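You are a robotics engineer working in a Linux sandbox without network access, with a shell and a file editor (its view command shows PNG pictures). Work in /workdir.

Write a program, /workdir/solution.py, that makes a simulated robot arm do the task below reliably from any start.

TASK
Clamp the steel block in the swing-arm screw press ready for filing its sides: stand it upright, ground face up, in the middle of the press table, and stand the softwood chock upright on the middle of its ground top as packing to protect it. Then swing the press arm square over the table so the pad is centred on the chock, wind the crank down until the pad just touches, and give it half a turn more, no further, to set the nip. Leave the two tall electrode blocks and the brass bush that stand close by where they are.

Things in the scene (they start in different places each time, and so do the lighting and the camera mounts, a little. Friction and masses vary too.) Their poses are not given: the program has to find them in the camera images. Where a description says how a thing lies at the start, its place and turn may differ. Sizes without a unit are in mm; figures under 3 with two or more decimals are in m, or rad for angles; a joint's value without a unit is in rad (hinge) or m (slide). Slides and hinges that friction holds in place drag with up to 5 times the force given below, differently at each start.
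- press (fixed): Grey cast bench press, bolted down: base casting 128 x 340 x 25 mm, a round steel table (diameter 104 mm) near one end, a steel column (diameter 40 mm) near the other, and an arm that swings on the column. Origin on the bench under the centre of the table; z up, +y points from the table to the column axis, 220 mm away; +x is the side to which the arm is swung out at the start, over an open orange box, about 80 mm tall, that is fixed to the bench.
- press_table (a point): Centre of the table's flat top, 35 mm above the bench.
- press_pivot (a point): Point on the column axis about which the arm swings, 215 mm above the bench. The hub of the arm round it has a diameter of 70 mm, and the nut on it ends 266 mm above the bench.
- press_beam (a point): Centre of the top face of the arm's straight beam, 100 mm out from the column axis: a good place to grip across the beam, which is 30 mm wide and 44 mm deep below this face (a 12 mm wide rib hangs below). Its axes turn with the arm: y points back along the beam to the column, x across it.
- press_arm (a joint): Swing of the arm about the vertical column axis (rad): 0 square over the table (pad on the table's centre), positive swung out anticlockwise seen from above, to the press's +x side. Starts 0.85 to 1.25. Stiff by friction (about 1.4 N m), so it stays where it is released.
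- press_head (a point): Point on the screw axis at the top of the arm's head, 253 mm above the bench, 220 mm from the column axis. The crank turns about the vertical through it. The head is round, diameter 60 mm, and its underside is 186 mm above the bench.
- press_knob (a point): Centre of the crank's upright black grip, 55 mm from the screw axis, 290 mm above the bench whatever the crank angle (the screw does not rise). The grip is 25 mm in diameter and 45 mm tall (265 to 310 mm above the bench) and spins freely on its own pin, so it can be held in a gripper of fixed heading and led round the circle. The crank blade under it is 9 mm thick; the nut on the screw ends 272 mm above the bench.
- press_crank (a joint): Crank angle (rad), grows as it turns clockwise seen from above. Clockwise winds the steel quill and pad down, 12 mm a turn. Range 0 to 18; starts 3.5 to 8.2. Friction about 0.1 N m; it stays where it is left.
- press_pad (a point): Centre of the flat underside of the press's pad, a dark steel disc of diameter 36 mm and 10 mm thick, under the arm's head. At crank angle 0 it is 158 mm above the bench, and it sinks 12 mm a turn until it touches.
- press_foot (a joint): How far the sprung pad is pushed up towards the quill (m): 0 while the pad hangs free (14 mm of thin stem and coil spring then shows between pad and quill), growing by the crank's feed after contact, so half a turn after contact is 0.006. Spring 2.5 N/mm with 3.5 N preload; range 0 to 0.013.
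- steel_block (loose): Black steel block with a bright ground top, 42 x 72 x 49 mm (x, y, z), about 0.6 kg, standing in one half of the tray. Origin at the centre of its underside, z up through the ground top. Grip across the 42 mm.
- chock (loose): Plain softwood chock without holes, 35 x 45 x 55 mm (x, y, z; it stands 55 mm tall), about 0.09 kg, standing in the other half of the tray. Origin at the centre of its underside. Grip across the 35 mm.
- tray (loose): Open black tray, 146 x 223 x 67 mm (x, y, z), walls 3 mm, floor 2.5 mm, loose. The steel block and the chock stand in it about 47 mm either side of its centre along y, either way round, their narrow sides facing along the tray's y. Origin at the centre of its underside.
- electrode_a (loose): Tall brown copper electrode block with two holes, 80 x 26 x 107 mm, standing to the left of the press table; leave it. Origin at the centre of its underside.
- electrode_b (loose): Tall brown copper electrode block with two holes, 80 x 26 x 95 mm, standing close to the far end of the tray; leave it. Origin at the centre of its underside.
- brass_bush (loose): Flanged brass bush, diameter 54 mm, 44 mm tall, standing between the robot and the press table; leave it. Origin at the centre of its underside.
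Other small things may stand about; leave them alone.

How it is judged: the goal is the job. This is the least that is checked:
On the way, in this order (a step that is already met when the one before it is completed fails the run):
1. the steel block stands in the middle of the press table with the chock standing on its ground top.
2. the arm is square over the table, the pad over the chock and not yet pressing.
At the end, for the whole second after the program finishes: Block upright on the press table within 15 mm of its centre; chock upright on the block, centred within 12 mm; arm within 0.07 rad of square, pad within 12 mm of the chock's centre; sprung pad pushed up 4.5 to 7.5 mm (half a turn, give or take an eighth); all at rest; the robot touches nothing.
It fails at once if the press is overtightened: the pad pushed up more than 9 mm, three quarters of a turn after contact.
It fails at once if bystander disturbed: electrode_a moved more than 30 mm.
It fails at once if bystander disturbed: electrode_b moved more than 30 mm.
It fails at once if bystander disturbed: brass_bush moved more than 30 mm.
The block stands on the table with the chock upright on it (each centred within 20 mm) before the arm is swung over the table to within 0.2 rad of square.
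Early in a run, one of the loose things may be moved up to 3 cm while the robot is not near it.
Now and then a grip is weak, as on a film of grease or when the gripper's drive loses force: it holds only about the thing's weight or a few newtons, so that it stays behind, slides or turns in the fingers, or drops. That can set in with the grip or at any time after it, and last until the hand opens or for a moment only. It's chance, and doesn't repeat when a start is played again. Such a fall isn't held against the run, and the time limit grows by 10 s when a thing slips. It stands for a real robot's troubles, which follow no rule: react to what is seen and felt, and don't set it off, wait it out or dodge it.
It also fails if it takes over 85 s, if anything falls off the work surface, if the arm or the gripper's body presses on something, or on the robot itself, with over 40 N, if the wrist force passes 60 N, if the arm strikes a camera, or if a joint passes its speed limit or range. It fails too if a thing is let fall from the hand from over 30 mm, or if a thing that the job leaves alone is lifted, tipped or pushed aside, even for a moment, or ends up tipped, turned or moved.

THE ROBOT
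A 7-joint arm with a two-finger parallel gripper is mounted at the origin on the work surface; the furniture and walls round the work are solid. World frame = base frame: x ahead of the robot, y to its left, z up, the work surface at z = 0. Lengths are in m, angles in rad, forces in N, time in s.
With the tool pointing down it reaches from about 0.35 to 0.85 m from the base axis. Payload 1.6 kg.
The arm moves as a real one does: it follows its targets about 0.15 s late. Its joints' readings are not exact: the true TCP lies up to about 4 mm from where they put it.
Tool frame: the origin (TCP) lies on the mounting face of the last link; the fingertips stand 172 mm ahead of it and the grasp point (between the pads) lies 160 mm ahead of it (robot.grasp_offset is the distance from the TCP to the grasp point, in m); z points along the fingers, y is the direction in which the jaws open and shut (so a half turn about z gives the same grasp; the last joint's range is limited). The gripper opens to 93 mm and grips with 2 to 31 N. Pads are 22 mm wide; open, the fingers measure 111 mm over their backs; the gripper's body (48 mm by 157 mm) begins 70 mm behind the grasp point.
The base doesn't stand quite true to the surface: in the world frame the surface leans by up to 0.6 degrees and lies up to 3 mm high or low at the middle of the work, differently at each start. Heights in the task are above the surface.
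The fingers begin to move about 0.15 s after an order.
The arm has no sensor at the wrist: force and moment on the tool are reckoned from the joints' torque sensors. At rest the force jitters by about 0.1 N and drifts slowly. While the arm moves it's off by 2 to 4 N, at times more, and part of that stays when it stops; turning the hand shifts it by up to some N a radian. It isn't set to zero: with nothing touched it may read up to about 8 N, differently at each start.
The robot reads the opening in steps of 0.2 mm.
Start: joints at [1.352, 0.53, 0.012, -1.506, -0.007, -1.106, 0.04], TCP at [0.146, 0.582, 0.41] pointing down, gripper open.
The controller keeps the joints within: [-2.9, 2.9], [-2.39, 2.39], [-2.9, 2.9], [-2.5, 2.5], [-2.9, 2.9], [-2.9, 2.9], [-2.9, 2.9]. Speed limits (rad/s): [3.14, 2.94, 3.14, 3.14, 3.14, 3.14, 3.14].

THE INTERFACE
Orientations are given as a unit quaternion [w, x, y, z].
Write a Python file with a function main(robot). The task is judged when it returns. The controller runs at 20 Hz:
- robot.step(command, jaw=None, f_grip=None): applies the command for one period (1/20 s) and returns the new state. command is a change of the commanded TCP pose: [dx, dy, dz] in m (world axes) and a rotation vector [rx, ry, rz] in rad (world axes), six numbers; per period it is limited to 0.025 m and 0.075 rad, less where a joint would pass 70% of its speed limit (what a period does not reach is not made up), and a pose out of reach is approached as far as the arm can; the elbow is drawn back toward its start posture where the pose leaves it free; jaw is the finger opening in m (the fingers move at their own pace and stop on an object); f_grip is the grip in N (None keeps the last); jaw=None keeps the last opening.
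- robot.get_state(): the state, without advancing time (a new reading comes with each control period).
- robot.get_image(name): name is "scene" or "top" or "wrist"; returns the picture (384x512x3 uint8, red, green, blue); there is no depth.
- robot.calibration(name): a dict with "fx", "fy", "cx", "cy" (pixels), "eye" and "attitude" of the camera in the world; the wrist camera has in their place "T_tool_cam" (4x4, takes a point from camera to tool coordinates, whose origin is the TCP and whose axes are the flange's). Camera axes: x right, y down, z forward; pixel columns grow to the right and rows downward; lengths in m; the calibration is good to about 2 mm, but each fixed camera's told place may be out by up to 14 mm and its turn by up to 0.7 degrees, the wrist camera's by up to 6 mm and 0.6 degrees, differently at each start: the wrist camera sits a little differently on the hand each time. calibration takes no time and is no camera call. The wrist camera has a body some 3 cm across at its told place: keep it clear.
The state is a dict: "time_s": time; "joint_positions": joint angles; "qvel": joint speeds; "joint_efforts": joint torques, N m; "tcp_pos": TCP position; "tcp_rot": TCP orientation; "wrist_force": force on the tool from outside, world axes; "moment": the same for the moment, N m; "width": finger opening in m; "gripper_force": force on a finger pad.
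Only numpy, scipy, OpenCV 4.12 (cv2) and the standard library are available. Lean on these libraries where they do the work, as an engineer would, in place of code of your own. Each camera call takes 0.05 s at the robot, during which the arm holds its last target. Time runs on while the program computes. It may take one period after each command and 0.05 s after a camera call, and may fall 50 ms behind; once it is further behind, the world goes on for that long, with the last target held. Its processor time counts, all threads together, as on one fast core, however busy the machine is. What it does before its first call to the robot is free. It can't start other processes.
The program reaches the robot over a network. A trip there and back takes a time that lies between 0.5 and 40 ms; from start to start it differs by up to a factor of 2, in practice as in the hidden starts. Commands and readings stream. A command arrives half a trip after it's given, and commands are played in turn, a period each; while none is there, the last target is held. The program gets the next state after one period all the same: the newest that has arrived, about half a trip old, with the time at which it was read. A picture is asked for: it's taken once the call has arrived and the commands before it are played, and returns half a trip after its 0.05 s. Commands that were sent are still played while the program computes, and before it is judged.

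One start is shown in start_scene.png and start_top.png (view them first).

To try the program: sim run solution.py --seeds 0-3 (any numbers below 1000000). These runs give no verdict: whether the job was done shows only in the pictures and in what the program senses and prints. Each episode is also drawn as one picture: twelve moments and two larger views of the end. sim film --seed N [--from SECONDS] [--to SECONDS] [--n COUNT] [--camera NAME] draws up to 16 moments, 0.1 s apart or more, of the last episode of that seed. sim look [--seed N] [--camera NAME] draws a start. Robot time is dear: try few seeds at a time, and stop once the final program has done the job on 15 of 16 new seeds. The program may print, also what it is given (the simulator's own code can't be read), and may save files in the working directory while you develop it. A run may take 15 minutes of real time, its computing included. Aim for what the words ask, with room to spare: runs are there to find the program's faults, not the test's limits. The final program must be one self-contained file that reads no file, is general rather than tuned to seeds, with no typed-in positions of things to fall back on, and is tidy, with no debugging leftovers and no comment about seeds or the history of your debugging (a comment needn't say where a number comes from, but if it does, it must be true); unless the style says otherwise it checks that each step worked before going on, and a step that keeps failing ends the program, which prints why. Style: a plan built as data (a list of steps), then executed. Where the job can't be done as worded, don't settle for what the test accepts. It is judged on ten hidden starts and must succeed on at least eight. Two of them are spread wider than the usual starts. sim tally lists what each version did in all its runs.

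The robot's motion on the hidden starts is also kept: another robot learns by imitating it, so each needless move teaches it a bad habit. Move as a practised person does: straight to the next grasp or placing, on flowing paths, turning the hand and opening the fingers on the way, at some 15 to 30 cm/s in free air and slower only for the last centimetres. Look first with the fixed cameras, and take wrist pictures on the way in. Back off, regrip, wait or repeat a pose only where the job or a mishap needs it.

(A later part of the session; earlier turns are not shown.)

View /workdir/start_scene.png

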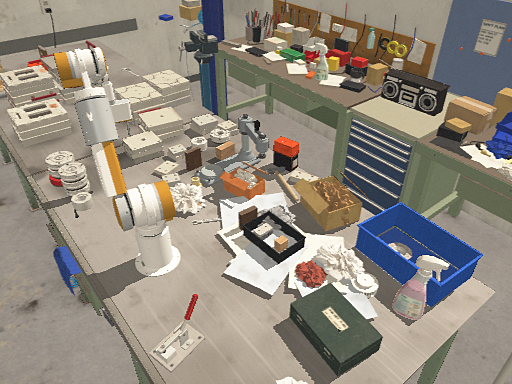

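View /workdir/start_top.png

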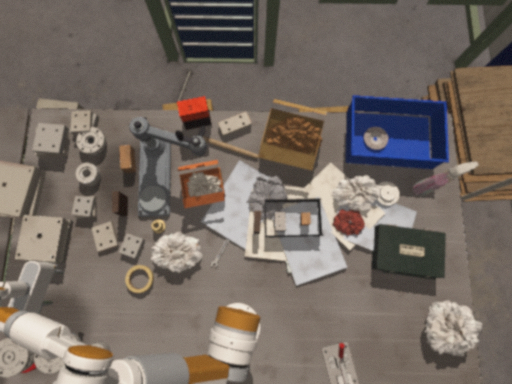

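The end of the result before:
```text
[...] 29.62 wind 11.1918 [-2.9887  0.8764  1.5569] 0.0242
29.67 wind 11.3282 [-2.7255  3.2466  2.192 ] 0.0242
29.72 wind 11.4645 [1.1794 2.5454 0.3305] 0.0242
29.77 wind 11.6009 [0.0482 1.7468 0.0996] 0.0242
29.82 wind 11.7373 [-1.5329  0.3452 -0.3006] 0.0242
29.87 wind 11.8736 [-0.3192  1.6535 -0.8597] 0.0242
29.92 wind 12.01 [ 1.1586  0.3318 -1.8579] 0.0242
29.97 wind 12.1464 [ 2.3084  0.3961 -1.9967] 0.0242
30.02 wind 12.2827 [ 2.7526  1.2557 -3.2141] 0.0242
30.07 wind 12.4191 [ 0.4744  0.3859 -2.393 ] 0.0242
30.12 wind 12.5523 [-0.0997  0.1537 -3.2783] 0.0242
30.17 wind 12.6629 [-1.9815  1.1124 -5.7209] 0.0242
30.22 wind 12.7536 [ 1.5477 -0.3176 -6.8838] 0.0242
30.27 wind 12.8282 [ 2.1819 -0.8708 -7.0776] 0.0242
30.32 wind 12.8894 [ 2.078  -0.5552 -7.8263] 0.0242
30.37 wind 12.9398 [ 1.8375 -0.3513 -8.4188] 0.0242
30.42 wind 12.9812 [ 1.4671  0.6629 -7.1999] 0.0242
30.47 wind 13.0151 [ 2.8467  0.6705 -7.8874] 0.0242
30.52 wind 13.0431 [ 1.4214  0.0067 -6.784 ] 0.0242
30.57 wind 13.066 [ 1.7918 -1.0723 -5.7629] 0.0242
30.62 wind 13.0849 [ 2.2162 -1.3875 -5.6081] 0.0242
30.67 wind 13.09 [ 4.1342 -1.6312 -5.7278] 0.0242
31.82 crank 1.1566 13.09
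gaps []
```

```bash
cd /workdir && python3 show.py 15 look,swing,wind,mount
```

View /workdir/b.png

```text
0.00 step find the press and the tray
0.31 wood {1: np.float32(0.25453466), -1: np.float32(0.0)}
0.31 survey [ 0.482  0.356  0.    -1.645  0.     0.     0.975  5.21 ] [ 0.354  -0.328   0.      1.1345] 1
0.31 step pick up the block
1.82 press [ 0.4815  0.3386  0.001  -1.645  -0.0003 -0.      0.975   5.21  ] 0.9792 1.0
4.22 tray 0.7134 [ 0.3486 -0.345  -0.0065  1.1081] [-0.0049  0.0004 -0.0065 -0.0263] 0.8958 0.75
4.22 wood {1: np.float32(0.28640458), -1: np.float32(0.0)}
4.28 thing block 0.8285 [ 0.3938 -0.3669  0.0448  4.3114 -0.0001] [0.003 0.    0.   ] 0.7324 1.0
4.33 thing chock 1.3131 [ 0.3086 -0.325   0.0511  1.1632  0.    ] [ 0.0015 -0.0015  0.    ] 0.7273 1.0
4.33 room 0.0321 0.0326
4.68 thing block 0.794 [ 0.3949 -0.3637  0.0447  4.2939 -0.0002] [0.0015 0.003  0.    ] 0.9296 1.0
5.83 close 0.042 30.9532
5.83 step stand the block on the table
6.29 thing block 0.5355 [ 0.0009 -0.0001  0.0154  3.1416 -0.0068] [ 0.     0.    -0.002] 0.9189 0.5211
9.25 thing block 0.557 [ 0.0007  0.      0.0147  3.142  -0.0061] [-0.001  0.    -0.002] 0.9231 0.5493
9.30 press [ 0.4817  0.3433  0.0019 -1.645  -0.0001  0.      0.975   5.21  ] 0.7 0.625
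10.55 touch [ 0.0005  0.0001 -0.0046  0.0002]
10.96 thing block 0.5732 [ 0.4832  0.3432  0.0816  3.0716 -0.0004] [0.0015 0.     0.    ] 0.64 0.7042
10.96 step pick up the chock
13.97 tray 0.4847 [ 0.3522 -0.3374 -0.0065  1.1095] [0.0037 0.0076 0.     0.0014] 0.8333 0.4688
14.02 thing chock 1.2168 [ 0.3129 -0.3178  0.0511  1.1621  0.    ] [0.0045 0.006  0.    ] 0.9792 1.0
14.02 room 0.0421 0.0468
14.43 thing chock 1.307 [ 0.3113 -0.3194  0.0512  1.1573  0.    ] [-0.0015 -0.0015 -0.    ] 0.6271 1.0
15.57 close 0.035 14.9668
15.57 step stand the chock on the block
16.03 thing chock 1.0237 [-0.0003 -0.0001  0.0214  3.1413 -0.0211] [-0.001  0.    -0.002] 0.963 0.4576
18.74 thing chock 1.006 [-0.0001 -0.0001  0.0216  3.1411 -0.0243] [-0.001  0.    -0.002] 1.0 0.4576
18.79 thing block 0.5907 [ 0.4818  0.3441  0.0808  3.0643 -0.0003] [-0.0015  0.     -0.    ] 0.7681 0.9452
19.99 touch [ 0.0004  0.0002 -0.0035  0.0002]
20.40 thing chock 0.9765 [ 0.4824  0.3453  0.1339  3.0632 -0.0002] [0.     0.0015 0.    ] 0.5581 0.7288
20.40 step swing the arm over the table
22.06 press [ 0.4808  0.3386 -0.0009 -1.6554  0.0001 -0.0017  0.9509  5.21  ] 0.8505 0.5144
22.42 press [ 0.4805  0.3397 -0.0006 -1.6572  0.0017  0.0024  0.95    5.21  ] 0.7523 0.524
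23.52 close 0.0299 30.9891
25.57 step wind the pad down and set the nip
26.62 press [ 0.4806  0.3396 -0.0003 -1.6569  0.002   0.0025  0.0002  5.21  ] 0.7264 0.9464
26.62 crank 1.0798 5.13
26.68 press [ 0.4809  0.3396  0.     -1.6559  0.0036  0.0031 -0.0009  5.1595] 0.6111 0.9643
26.98 press [ 0.4811  0.3389  0.0009 -1.6567  0.0035  0.0029 -0.0015  5.1578] 0.7636 0.9821
26.98 crank 1.1181 5.13
26.98 press [ 0.4807  0.339   0.0005 -1.6572  0.0032  0.0037 -0.0011  5.1671] 0.7679 1.0
27.98 close 0.0242 15.0001
32.44 press [ 0.4802  0.3386 -0.0007 -1.6578  0.0033  0.0041 -0.0012 13.0897] 0.6395 0.7679
32.44 crank 1.2245 13.09
32.44 press [ 0.48    0.339  -0.0015 -1.6576  0.0033  0.0046 -0.0012 13.0569] 0.8036 1.0
gaps []
```

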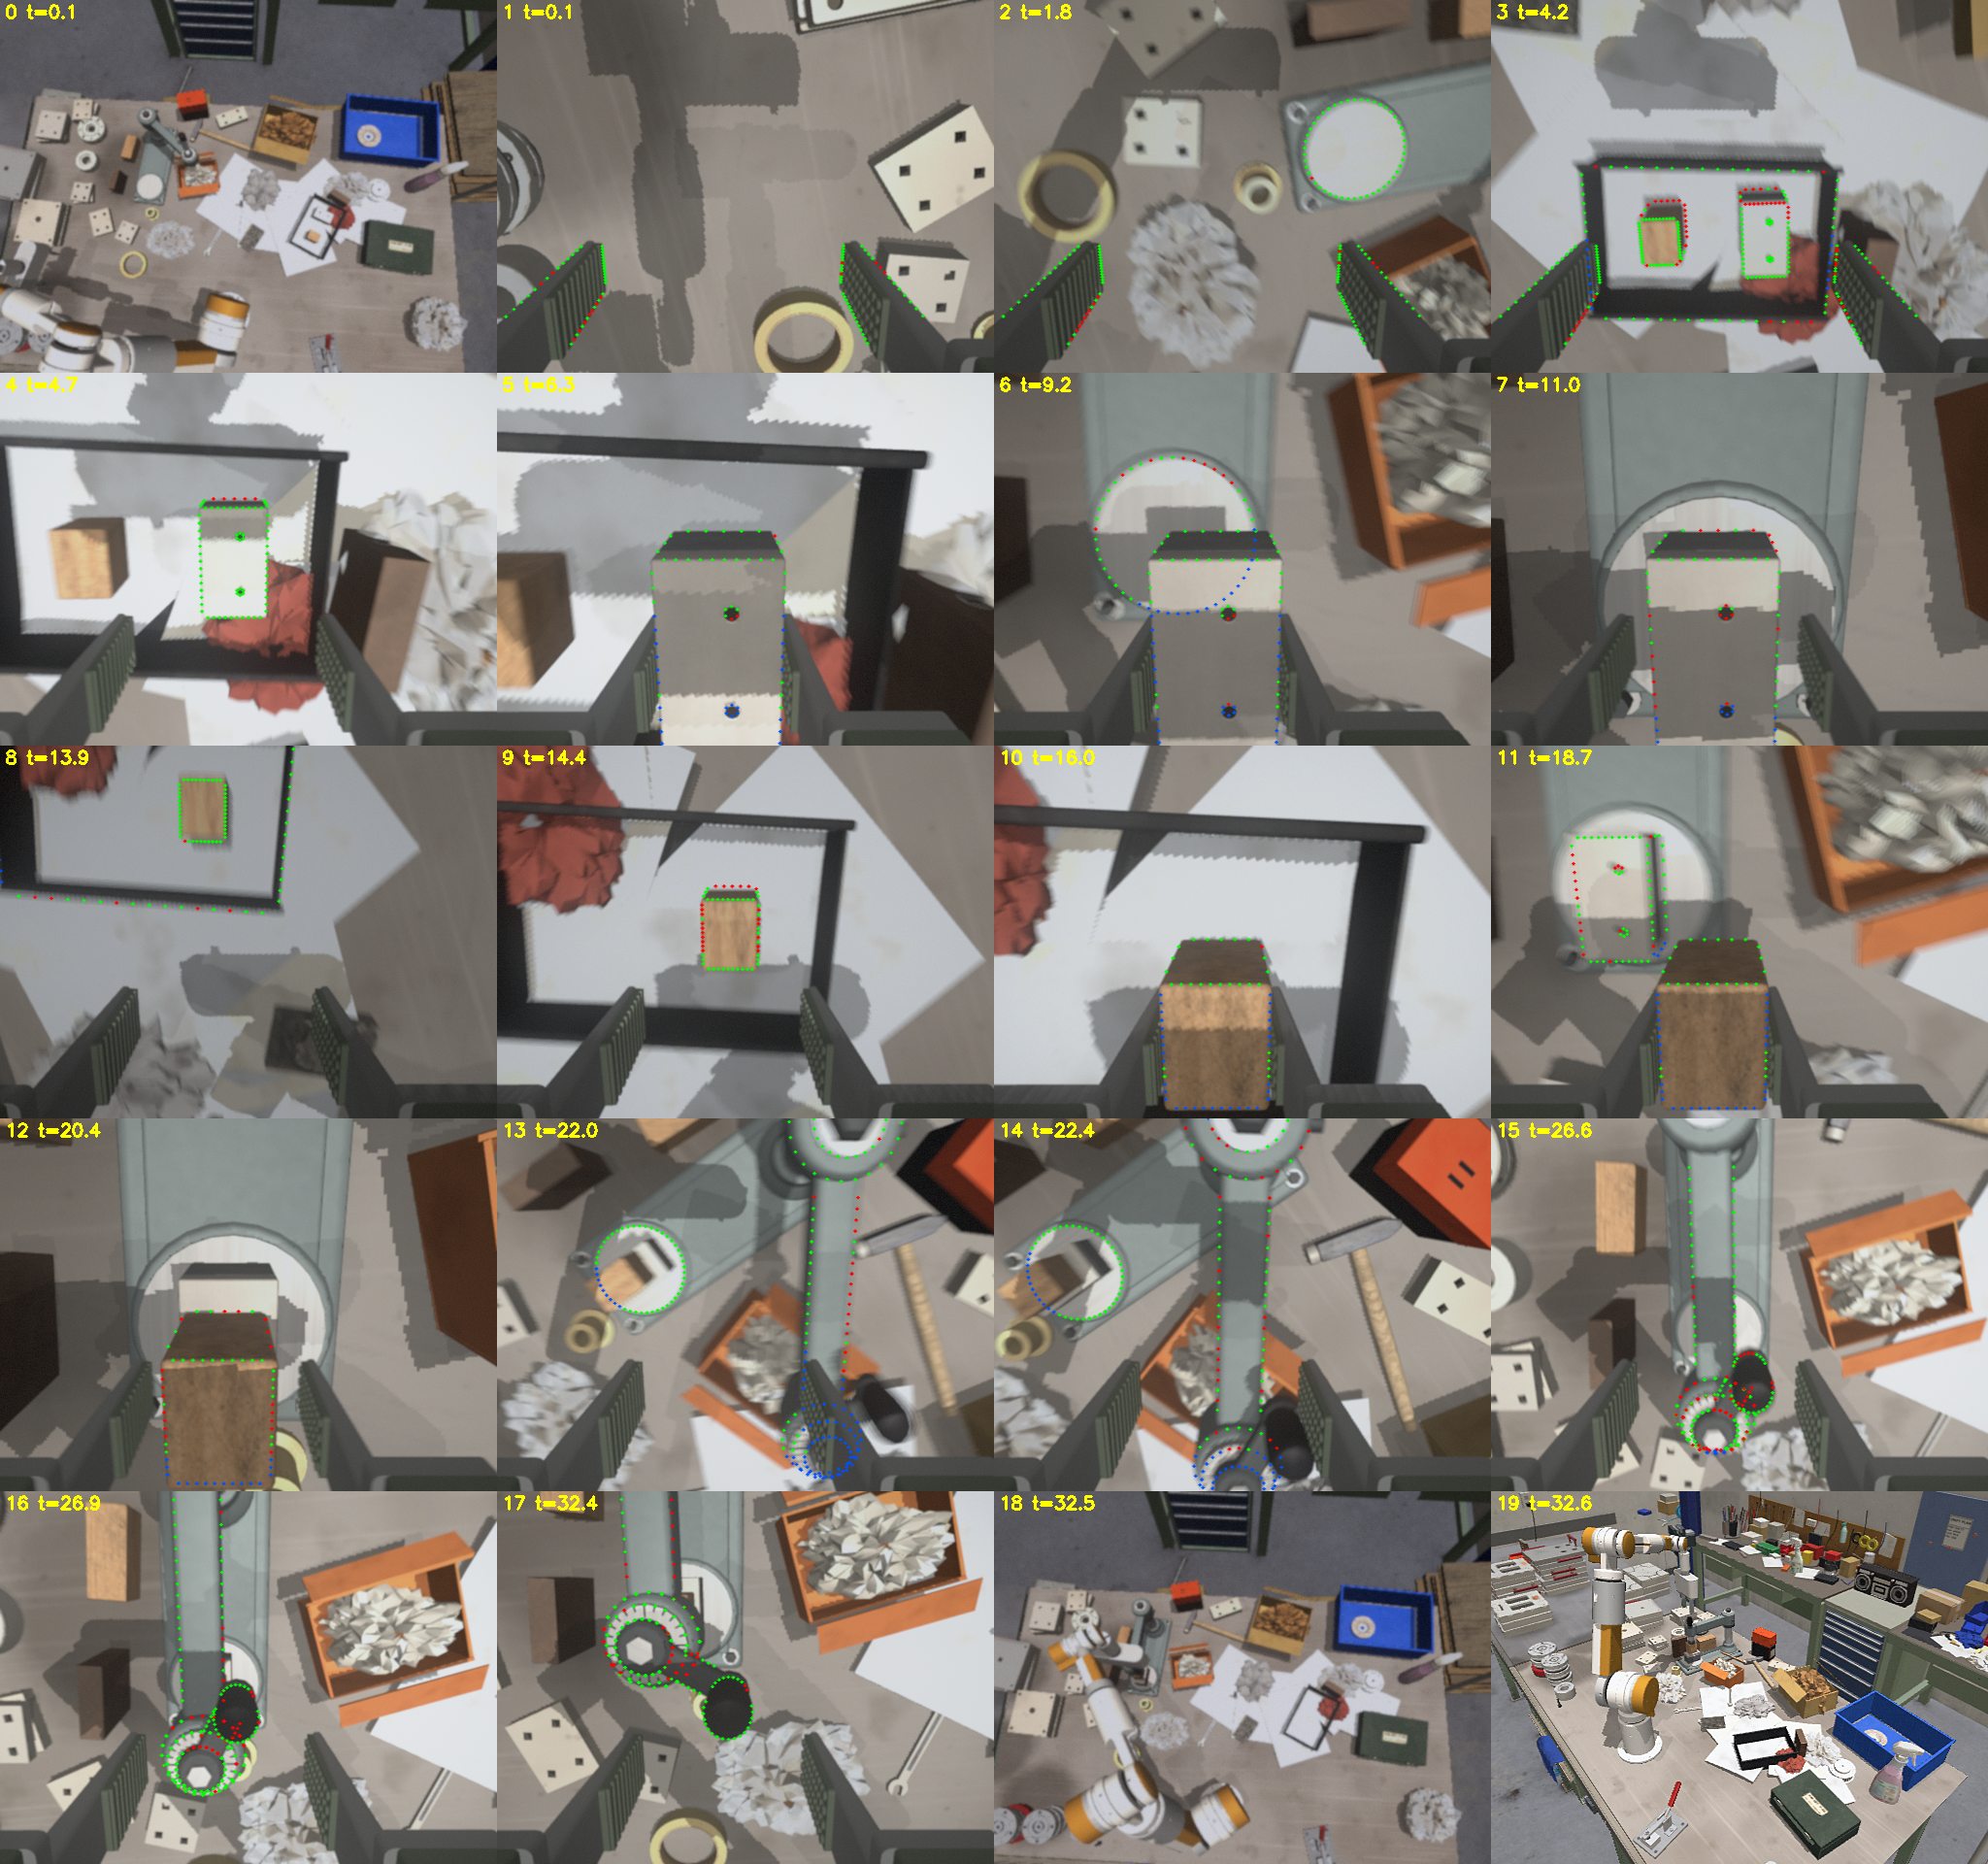

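```bash
cd /workdir && cat > t8.py <<'E'
import glob,numpy as np,src,show
from src import *
for f in sorted(glob.glob('d/s*_*.pkl')):
    s=f[3:-4]
    try: R=show.rec(s)
    except Exception as e: continue
    L=R['log']; out=[]
    k=[i for i,l in enumerate(L) if l[1]=='touch']
    if len(k)<2: continue
    pv=None
    for i,l in enumerate(L):
        if l[1]=='press': pv=l[2]
        if i in k[:2]:
            lk=next((x for x in L[i:] if x[1]=='look'),None); th=next((x for x in L[i:] if x[1]=='thing'),None)
            if lk is None or th is None or pv is None: continue
            v=View(R['pics'][lk[2]][1],R['cal']['wrist'],lk[3],lk[4])
            c=np.array([pv[0],pv[1],pv[2]])
            m=lambda p: moved(Press.TABLE,np.eye(3),p)
            sh=grid(.012,.001); st=c+sh[v.match(m(c),sh).argmax()]
            ft=refine(v,m,st,st,spread(.01,.01,.003))
            out.append('%s-table %s sup %.2f (belief-table %s)'%(th[2],np.round((th[4][:2]-ft.values[:2])*1e3,1),ft.support,np.round((c-ft.values)[:2]*1e3,1)))
    print(s,*out)
E
python3 t8.py
```

```text
0_0 block-table [1.5 6. ] sup 0.83 (belief-table [0.1 1.3]) chock-table [-0.4  1. ] sup 0.85 (belief-table [0.2 1.2])
10_0 block-table [ 0.7 -0.4] sup 0.62 (belief-table [-0.9 -1.1]) chock-table [ 2.9 -2.3] sup 0.75 (belief-table [-0.7 -1. ])
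11_0 block-table [-1.4  1.1] sup 0.54 (belief-table [-5.2 -0.7]) chock-table [2.7 1.8] sup 0.46 (belief-table [-5.3 -0.4])
11_1 block-table [-1.3  2.4] sup 0.62 (belief-table [-5.2  0.6]) chock-table [4.7 3.9] sup 0.50 (belief-table [-5.   0.2])
12_1 block-table [-0.6 -1.1] sup 0.69 (belief-table [-0.8 -1.3]) chock-table [-19.9  -6.3] sup 0.58 (belief-table [-0.6  0.3])
13_0 block-table [ 0.8 -0.1] sup 0.71 (belief-table [ 0.3 -0.6]) chock-table [-27.5 -11.4] sup 0.71 (belief-table [-0.9  0.6])
14_0 block-table [12.3 13.2] sup 0.54 (belief-table [-0.4 -0.2]) chock-table [ -96.4 -669. ] sup 0.00 (belief-table [12.  3.])
15_0 block-table [-3.2  1.3] sup 0.40 (belief-table [-4.7  1.4]) chock-table [1.8 2. ] sup 0.73 (belief-table [ 1.1 -0. ])
16_0 block-table [ 0.4 -0.4] sup 0.69 (belief-table [-0.4 -0.5]) chock-table [ 1.9 -1.9] sup 0.79 (belief-table [-0.1 -0.2])
1_0 block-table [-0.1  0.3] sup 0.75 (belief-table [-0.   0.3]) chock-table [1.6 0.8] sup 0.77 (belief-table [0.2 0.6])
2_0 block-table [ 1.5 -0.2] sup 0.79 (belief-table [ 0.4 -0.3]) chock-table [5. 0.] sup 0.75 (belief-table [ 0.5 -0.1])
3_0 block-table [3.8 1.7] sup 0.79 (belief-table [3.2 1.5]) chock-table [5.5 4.7] sup 0.69 (belief-table [3.2 1.6])
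3_1 block-table [3.2 1.5] sup 0.65 (belief-table [2.3 1. ]) chock-table [-5.4  6.9] sup 0.69 (belief-table [2.9 2.3])
4_0 block-table [-0.4 -0.7] sup 0.73 (belief-table [-0.4 -0.7]) chock-table [ 1.6 -0.2] sup 0.71 (belief-table [-0.1 -0.8])
5_0 block-table [-4.7 -0.9] sup 0.33 (belief-table [-5.6 -1.6]) chock-table [-2.6  0.3] sup 0.33 (belief-table [-5.4 -0.4])
6_0 block-table [ 0.9 -0.9] sup 0.71 (belief-table [-0.6 -1.4]) chock-table [ 3.2 -2.9] sup 0.77 (belief-table [-0.3 -1.3])
7_0 block-table [ 4.6 -0.4] sup 0.71 (belief-table [ 3.5 -0.4]) chock-table [ 5.2 -2.7] sup 0.65 (belief-table [ 4.1 -0.1])
8_0 block-table [ 1.8 -0.7] sup 0.69 (belief-table [-0.3 -1.5]) chock-table [ 5.4 -0.1] sup 0.69 (belief-table [-0.2 -1.2])
9_0 block-table [-3.1 -0.6] sup 0.35 (belief-table [-4.3 -1. ]) chock-table [ 4.2 -1. ] sup 0.83 (belief-table [ 0.6 -0.2])
```

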